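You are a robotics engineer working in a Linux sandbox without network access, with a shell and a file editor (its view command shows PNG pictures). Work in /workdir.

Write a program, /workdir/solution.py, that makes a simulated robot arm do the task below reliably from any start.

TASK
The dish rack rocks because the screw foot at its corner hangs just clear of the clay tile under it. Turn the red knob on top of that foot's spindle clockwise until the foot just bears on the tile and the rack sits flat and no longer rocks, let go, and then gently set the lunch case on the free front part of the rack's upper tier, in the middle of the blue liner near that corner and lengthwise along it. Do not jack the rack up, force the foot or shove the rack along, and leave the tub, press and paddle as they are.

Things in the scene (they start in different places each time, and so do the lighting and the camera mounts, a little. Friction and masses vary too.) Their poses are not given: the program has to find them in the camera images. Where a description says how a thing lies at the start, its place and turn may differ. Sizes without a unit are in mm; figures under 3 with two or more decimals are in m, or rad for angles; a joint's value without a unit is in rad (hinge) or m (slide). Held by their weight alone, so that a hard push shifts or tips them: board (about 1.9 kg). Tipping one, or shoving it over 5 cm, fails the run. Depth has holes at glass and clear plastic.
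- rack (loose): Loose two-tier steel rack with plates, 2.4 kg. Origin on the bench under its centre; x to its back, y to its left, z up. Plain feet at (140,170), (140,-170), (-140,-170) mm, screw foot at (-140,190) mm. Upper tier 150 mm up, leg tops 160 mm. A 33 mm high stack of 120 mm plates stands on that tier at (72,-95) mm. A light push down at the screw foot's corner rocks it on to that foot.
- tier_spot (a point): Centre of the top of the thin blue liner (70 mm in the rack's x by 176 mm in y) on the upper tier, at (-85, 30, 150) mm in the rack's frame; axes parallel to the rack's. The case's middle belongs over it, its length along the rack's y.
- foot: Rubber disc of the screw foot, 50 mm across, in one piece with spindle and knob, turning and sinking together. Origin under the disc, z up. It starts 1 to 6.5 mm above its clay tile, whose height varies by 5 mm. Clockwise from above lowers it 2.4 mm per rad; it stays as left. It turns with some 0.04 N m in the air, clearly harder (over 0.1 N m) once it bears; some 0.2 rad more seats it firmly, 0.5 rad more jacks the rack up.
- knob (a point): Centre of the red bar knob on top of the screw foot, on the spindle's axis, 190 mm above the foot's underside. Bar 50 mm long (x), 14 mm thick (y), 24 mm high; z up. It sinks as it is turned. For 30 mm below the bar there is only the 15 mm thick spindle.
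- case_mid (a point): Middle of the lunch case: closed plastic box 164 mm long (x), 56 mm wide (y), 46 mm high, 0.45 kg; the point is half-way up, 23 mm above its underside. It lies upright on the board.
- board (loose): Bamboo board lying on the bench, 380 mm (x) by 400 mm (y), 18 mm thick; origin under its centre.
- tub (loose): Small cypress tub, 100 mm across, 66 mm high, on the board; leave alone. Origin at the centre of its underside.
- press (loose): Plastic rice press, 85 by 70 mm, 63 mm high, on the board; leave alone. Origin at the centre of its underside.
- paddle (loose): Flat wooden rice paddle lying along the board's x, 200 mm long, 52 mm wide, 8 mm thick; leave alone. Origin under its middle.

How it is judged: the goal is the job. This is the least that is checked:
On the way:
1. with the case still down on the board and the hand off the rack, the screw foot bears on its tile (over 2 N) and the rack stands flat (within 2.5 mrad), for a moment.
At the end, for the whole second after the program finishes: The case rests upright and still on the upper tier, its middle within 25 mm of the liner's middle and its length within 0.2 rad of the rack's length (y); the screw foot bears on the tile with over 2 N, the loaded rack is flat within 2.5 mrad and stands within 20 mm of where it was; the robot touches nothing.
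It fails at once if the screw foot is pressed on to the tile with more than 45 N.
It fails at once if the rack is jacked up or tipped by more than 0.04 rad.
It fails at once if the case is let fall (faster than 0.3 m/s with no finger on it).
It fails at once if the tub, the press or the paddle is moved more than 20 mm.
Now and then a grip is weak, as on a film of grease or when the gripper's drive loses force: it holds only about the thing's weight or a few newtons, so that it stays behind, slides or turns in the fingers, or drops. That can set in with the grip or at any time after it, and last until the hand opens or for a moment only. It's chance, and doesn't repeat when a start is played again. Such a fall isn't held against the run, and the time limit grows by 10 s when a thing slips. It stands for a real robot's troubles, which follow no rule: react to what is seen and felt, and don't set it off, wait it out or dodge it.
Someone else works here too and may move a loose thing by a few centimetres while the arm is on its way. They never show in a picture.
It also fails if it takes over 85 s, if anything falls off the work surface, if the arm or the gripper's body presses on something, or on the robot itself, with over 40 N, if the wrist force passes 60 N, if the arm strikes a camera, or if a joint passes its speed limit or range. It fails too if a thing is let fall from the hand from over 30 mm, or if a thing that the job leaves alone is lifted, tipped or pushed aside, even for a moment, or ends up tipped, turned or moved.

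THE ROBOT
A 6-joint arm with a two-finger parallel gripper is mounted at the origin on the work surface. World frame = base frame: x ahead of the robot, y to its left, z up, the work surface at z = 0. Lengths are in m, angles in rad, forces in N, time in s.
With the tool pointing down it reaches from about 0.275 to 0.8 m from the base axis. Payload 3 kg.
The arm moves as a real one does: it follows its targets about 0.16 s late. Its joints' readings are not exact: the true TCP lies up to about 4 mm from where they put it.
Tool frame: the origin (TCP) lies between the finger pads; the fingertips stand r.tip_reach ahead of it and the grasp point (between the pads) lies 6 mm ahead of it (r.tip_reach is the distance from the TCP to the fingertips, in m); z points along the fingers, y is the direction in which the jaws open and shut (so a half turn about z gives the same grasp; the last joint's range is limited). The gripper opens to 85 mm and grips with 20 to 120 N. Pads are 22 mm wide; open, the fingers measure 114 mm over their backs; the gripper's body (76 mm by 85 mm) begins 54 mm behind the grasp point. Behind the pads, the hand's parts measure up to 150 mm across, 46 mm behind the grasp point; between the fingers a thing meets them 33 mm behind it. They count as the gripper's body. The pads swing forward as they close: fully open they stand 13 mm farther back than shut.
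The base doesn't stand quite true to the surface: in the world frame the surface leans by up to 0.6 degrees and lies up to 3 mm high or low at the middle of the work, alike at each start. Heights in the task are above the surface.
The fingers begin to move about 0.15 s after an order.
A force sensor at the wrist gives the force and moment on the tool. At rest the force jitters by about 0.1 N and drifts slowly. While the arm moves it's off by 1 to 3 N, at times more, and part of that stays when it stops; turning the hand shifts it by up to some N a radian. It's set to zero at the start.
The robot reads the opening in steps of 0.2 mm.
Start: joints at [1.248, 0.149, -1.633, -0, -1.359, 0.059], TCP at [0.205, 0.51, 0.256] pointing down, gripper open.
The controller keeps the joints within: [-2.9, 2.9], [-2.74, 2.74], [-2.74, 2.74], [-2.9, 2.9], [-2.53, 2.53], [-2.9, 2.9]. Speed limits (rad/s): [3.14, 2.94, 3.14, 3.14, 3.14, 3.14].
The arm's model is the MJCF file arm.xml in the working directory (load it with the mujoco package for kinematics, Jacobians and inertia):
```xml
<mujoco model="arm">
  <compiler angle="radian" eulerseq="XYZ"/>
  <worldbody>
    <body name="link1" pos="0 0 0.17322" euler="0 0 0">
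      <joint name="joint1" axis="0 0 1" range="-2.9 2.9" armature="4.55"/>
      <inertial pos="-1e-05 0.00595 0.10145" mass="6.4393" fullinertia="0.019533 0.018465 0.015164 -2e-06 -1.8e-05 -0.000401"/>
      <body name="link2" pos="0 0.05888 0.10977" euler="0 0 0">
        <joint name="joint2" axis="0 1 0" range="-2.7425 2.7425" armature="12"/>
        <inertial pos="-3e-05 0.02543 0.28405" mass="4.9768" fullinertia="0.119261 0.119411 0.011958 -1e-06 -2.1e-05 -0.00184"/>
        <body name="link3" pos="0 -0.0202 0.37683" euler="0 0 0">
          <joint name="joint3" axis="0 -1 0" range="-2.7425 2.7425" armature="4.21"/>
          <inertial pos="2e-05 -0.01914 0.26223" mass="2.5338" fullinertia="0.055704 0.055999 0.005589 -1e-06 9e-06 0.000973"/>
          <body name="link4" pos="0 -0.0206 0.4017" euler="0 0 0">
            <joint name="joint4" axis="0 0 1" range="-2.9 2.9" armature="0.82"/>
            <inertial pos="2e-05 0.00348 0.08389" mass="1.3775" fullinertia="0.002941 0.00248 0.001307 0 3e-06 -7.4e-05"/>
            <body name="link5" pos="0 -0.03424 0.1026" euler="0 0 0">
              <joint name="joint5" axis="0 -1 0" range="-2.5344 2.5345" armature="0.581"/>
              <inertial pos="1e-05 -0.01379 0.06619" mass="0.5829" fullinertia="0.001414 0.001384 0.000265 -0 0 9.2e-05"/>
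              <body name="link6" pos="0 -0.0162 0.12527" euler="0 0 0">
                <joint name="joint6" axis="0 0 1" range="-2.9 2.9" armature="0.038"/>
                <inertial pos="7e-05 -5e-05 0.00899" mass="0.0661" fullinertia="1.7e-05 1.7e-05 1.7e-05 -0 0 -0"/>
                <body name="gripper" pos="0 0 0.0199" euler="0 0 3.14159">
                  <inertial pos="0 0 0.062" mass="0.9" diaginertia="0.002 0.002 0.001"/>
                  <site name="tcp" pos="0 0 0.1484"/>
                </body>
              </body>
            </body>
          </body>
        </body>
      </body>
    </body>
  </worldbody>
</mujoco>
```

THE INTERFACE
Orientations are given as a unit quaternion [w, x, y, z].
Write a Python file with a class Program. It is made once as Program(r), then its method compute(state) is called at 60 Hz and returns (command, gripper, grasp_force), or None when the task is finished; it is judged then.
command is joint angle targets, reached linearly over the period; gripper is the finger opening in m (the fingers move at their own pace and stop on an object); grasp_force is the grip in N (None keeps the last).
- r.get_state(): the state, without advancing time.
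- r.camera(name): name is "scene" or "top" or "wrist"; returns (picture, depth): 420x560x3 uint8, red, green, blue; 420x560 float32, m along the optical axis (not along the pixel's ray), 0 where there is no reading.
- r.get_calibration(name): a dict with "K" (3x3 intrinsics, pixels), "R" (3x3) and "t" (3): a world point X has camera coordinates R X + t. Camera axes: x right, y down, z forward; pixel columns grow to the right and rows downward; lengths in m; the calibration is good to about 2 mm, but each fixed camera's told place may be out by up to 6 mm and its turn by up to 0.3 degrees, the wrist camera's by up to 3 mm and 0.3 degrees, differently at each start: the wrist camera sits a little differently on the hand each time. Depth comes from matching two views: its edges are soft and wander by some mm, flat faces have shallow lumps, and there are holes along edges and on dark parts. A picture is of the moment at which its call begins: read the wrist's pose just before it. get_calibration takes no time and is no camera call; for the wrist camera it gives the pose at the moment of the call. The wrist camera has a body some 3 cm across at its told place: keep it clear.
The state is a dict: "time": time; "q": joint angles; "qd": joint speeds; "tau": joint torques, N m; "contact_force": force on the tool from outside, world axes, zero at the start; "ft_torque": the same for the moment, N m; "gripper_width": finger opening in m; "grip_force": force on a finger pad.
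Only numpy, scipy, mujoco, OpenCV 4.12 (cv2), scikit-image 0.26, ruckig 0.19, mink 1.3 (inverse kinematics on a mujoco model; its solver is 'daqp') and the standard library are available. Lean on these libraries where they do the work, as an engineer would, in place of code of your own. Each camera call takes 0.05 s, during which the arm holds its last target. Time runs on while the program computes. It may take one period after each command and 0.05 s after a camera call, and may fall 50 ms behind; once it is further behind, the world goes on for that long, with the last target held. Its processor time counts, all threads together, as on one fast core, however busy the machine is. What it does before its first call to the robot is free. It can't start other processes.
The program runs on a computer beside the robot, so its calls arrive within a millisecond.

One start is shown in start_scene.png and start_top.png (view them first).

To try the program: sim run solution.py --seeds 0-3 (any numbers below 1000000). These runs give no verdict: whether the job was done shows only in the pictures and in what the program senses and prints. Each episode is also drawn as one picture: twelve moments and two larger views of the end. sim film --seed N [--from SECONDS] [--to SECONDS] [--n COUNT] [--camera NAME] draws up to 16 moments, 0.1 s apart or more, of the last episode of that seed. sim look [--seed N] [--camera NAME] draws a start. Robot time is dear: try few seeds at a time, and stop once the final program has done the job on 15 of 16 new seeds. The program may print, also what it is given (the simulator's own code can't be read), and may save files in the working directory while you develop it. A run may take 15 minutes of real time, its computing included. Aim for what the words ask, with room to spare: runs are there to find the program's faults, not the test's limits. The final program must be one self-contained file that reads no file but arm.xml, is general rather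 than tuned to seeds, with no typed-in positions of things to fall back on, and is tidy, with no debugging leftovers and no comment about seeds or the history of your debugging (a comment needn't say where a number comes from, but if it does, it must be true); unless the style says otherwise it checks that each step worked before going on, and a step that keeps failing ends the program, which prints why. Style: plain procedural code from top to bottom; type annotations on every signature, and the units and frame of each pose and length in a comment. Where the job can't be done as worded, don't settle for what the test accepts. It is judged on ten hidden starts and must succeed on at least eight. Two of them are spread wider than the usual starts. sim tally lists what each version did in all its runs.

View /workdir/start_scene.png

View /workdir/start_top.png

```bash
cd /workdir; ls -la; cat arm.xml; sim --help; sim run --help; sim look --help; sim film --help; nproc; python -V
```

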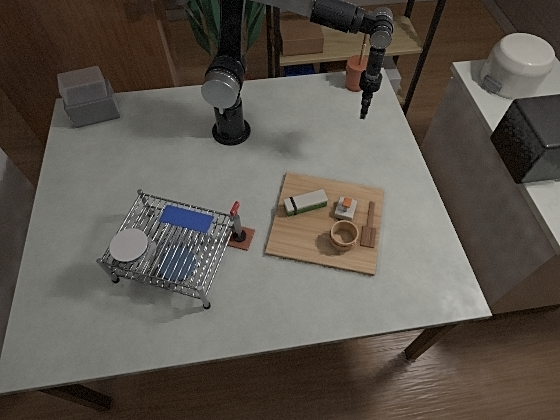

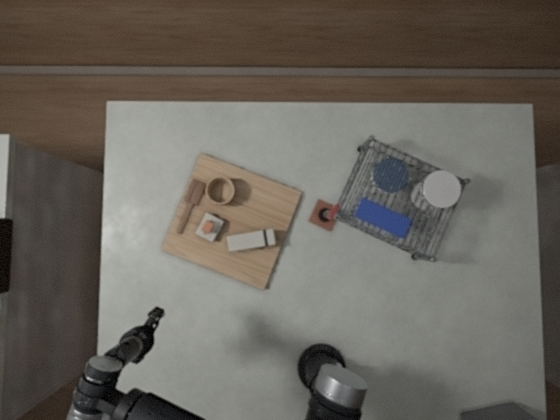

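```text
total 632
drwxr-xr-x  3 agent agent   4096 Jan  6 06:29 .
drwxr-xr-x 23 root  root    4096 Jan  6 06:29 ..
-rw-r--r--  1 agent agent   2088 Jan  1  1970 arm.xml
drwxr-xr-x  2 agent agent   4096 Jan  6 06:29 pics
-rw-r--r--  1 agent agent 346555 Jan  1  1970 start_scene.png
-rw-r--r--  1 agent agent 279004 Jan  1  1970 start_top.png
<mujoco model="arm">
  <compiler angle="radian" eulerseq="XYZ"/>
  <worldbody>
    <body name="link1" pos="0 0 0.17322" euler="0 0 0">
      <joint name="joint1" axis="0 0 1" range="-2.9 2.9" armature="4.55"/>
      <inertial pos="-1e-05 0.00595 0.10145" mass="6.4393" fullinertia="0.019533 0.018465 0.015164 -2e-06 -1.8e-05 -0.000401"/>
      <body name="link2" pos="0 0.05888 0.10977" euler="0 0 0">
        <joint name="joint2" axis="0 1 0" range="-2.7425 2.7425" armature="12"/>
        <inertial pos="-3e-05 0.02543 0.28405" mass="4.9768" fullinertia="0.119261 0.119411 0.011958 -1e-06 -2.1e-05 -0.00184"/>
        <body name="link3" pos="0 -0.0202 0.37683" euler="0 0 0">
          <joint name="joint3" axis="0 -1 0" range="-2.7425 2.7425" armature="4.21"/>
          <inertial pos="2e-05 -0.01914 0.26223" mass="2.5338" fullinertia="0.055704 0.055999 0.005589 -1e-06 9e-06 0.000973"/>
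          <body name="link4" pos="0 -0.0206 0.4017" euler="0 0 0">
            <joint name="joint4" axis="0 0 1" range="-2.9 2.9" armature="0.82"/>
            <inertial pos="2e-05 0.00348 0.08389" mass="1.3775" fullinertia="0.002941 0.00248 0.001307 0 3e-06 -7.4e-05"/>
            <body name="link5" pos="0 -0.03424 0.1026" euler="0 0 0">
              <joint name="joint5" axis="0 -1 0" range="-2.5344 2.5345" armature="0.581"/>
              <inertial pos="1e-05 -0.01379 0.06619" mass="0.5829" fullinertia="0.001414 0.001384 0.000265 -0 0 9.2e-05"/>
              <body name="link6" pos="0 -0.0162 0.12527" euler="0 0 0">
                <joint name="joint6" axis="0 0 1" range="-2.9 2.9" armature="0.038"/>
                <inertial pos="7e-05 -5e-05 0.00899" mass="0.0661" fullinertia="1.7e-05 1.7e-05 1.7e-05 -0 0 -0"/>
                <body name="gripper" pos="0 0 0.0199" euler="0 0 3.14159">
                  <inertial pos="0 0 0.062" mass="0.9" diaginertia="0.002 0.002 0.001"/>
                  <site name="tcp" pos="0 0 0.1484"/>
                </body>
              </body>
            </body>
          </body>
        </body>
      </body>
    </body>
  </worldbody>
</mujoco>usage: sim [-h] {run,look,film,tally} ...

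positional arguments:
  {run,look,film,tally}

options:
  -h, --help            show this help message and exit
usage: sim run [-h] [--seeds SEEDS] [--film] program

positional arguments:
  program

options:
  -h, --help     show this help message and exit
  --seeds SEEDS
  --film
usage: sim look [-h] [--seed SEED] [--camera CAMERA]

options:
  -h, --help       show this help message and exit
  --seed SEED
  --camera CAMERA
usage: sim film [-h] [--seed SEED] [--from START] [--to STOP] [--n N]
                [--camera CAMERA]

options:
  -h, --help       show this help message and exit
  --seed SEED
  --from START
  --to STOP
  --n N
  --camera CAMERA
4
Python 3.13.15
```

```bash
cd /workdir; for s in 1 2 3 4 5 6; do sim look --seed $s --camera top; done; sim look --seed 1 --camera wrist; ls pics; sim tally
```

```text
picture: /workdir/pics/look_1.png
picture: /workdir/pics/look_2.png
picture: /workdir/pics/look_3.png
picture: /workdir/pics/look_4.png
picture: /workdir/pics/look_5.png
picture: /workdir/pics/look_6.png
picture: /workdir/pics/look_7.png
look_1.png
look_2.png
look_3.png
look_4.png
look_5.png
look_6.png
look_7.png
no runs yet
```

```bash
cd /workdir; python -c "
import cv2,numpy as np
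im=[cv2.imread(f'pics/look_{i}.png') for i in range(1,8)]
print([i.shape for i in im])
cv2.imwrite('m.png',np.vstack([np.hstack(im[:3]),np.hstack(im[3:6])]))
"
```

View /workdir/m.png

View /workdir/pics/look_7.png

```text
[(420, 560, 3), (420, 560, 3), (420, 560, 3), (420, 560, 3), (420, 560, 3), (420, 560, 3), (420, 560, 3)]
```

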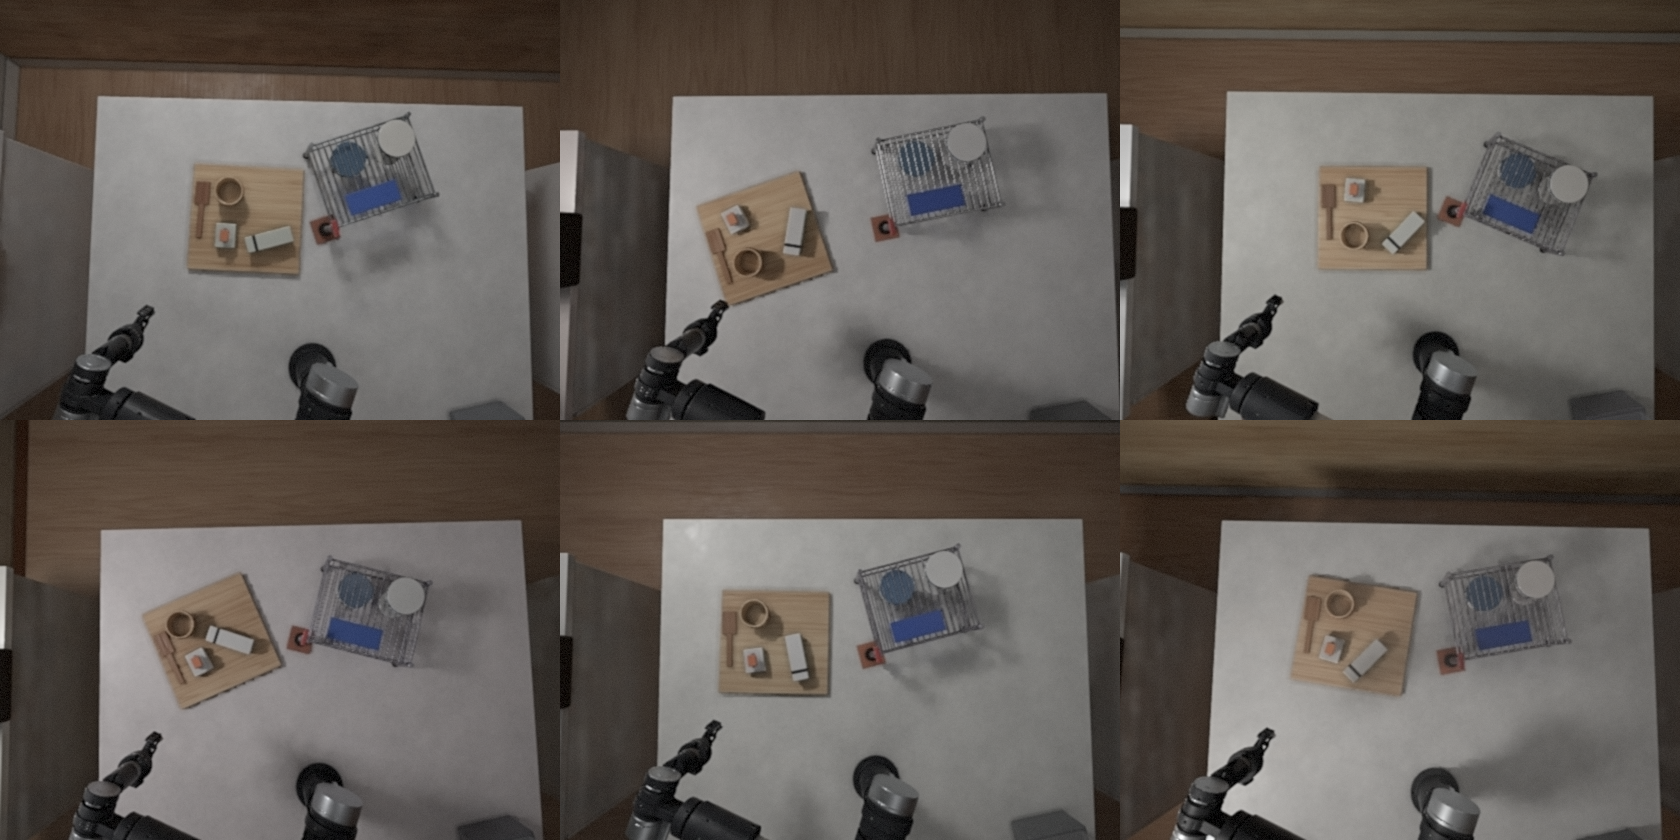

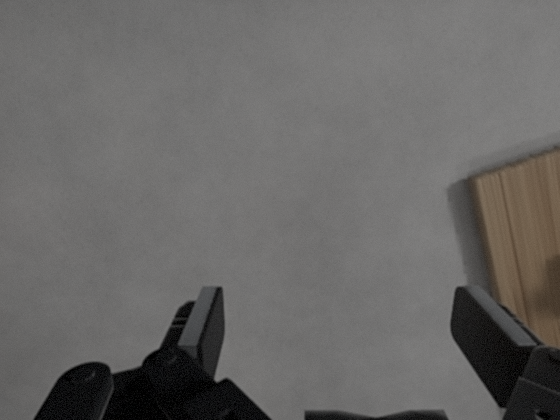

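```bash
cd /workdir; mkdir -p d; cat > probe.py <<'E'
import numpy as np, pickle, time
class Program:
    def __init__(s,r):
        s.r=r
        D={}
        for n in ('top','scene','wrist'):
            D[n]=(r.get_calibration(n),)+tuple(r.camera(n))
        D['st']=r.get_state()
        print(r.tip_reach,D['st'],[D[n][0] for n in ('top','scene','wrist')])
        pickle.dump(D,open('d/p_%d.pkl'%time.time_ns(),'wb'))
    def compute(s,st): return None
E
sim run probe.py --seeds 1-2; ls d pics
```

```text
seed 1: ran (1.45 s)
  peaks (forces smoothed over 0.04 s; joint_speed as a share of its limit): {'wrist_N': 0.02, 'joint_speed': 0.0}
  printed:
    0.025 {'time': 0.15, 'q': array([ 1.24790473e+00,  1.49603664e-01, -1.63354383e+00,  7.98926707e-05,
           -1.35950020e+00,  5.89012856e-02]), 'qd': array([-0.0004508 ,  0.00033582, -0.00031682, -0.00178108,  0.00021017,
           -0.00042585]), 'tau': array([-1.25150122e-01, -2.53206638e+01,  2.61480373e+01, -6.77804937e-01,
            1.43363924e-02, -2.44231035e-02]), 'contact_force': array([ 0.05865311, -0.00574827, -0.00026055]), 'ft_torque': array([-0.00263088, -0.0070437 ,  0.01361553]), 'grip_force': 0.0, 'gripper_width': 0.08549} [{'K': array([[349.17429119,   0.        , 276.9589472 ],
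           [  0.        , 349.17429119, 211.68336436],
           [  0.        ,   0.        ,   1.        ]]), 'R': array([[ 0.01444741, -0.99966528,  0.02146142],
           [-0.9980863 , -0.01570858, -0.0598079 ],
           [ 0.06012501, -0.02055628, -0.99797917]]), 't': array([0.13022968, 0.54967403, 1.24141788])}, {'K': array([[405.13121134,   0.        , 285.43861488],
           [  0.        , 405.13121134, 210.56053158],
           [  0.        ,   0.        ,   1.        ]]), 'R': array([[ 0.18524297,  0.98266534, -0.00733921],
           [ 0.83135388, -0.1606925 , -0.53200437],
           [-0.52396162,  0.09244859, -0.8467098 ]]), 't': array([-0.24287571, -0.37650048,  1.79945659])}, {'K': array([[390.20713116,   0.        , 285.6354719 ],
           [  0.        , 390.20713116, 211.86573585],
           [  0.        ,   0.        ,   1.        ]]), 'R': array([[ 9.28183480e-01, -3.72122297e-01,  6.51098369e-04],
           [-3.54980309e-01, -8.84898622e-01,  3.01568249e-01],
           [-1.11644113e-01, -2.80141793e-01, -9.53444370e-01]]), 't': array([0.02040205, 0.48463151, 0.54465189])}]
seed 2: ran (1.45 s)
  peaks (forces smoothed over 0.04 s; joint_speed as a share of its limit): {'wrist_N': 0.02, 'joint_speed': 0.0}
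  printed:
    0.025 {'time': 0.15, 'q': array([ 1.24790901e+00,  1.49604762e-01, -1.63354170e+00,  7.77915051e-05,
           -1.35949865e+00,  5.88992325e-02]), 'qd': array([ 0.00265671,  0.00046023, -0.00246952,  0.00110863,  0.00135859,
            0.00016721]), 'tau': array([-1.87803975e-01, -2.53251910e+01,  2.60729442e+01, -6.86359884e-01,
            1.65618271e-02,  1.40384354e-04]), 'contact_force': array([-0.04051936,  0.00092709,  0.01850857]), 'ft_torque': array([-0.00475722, -0.01691734,  0.00816042]), 'grip_force': 0.0, 'gripper_width': 0.08549} [{'K': array([[349.17429119,   0.        , 276.9589472 ],
           [  0.        , 349.17429119, 211.68336436],
           [  0.        ,   0.        ,   1.        ]]), 'R': array([[ 2.19867398e-03, -9.99412828e-01, -3.41930566e-02],
           [-9.98604746e-01, -3.90257747e-04, -5.28053896e-02],
           [ 5.27610397e-02,  3.42614504e-02, -9.98019251e-01]]), 't': array([0.17799435, 0.53639393, 1.2381924 ])}, {'K': array([[405.13121134,   0.        , 285.43861488],
           [  0.        , 405.13121134, 210.56053158],
           [  0.        ,   0.        ,   1.        ]]), 'R': array([[ 0.17398451,  0.9846502 ,  0.01390603],
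           [ 0.82619569, -0.13827292, -0.54615134],
           [-0.5358452 ,  0.10651098, -0.83757109]]), 't': array([-0.25964515, -0.34414706,  1.79095316])}, {'K': array([[390.20713116,   0.        , 285.6354719 ],
           [  0.        , 390.20713116, 211.86573585],
           [  0.        ,   0.        ,   1.        ]]), 'R': array([[ 9.28183480e-01, -3.72122297e-01,  6.51098369e-04],
           [-3.54980309e-01, -8.84898622e-01,  3.01568249e-01],
           [-1.11644113e-01, -2.80141793e-01, -9.53444370e-01]]), 't': array([0.02040052, 0.4846333 , 0.54465138])}]
2 run
d:
p_1799217043972428730.pkl
p_1799217044032825213.pkl

pics:
look_1.png
look_2.png
look_3.png
look_4.png
look_5.png
look_6.png
look_7.png
```

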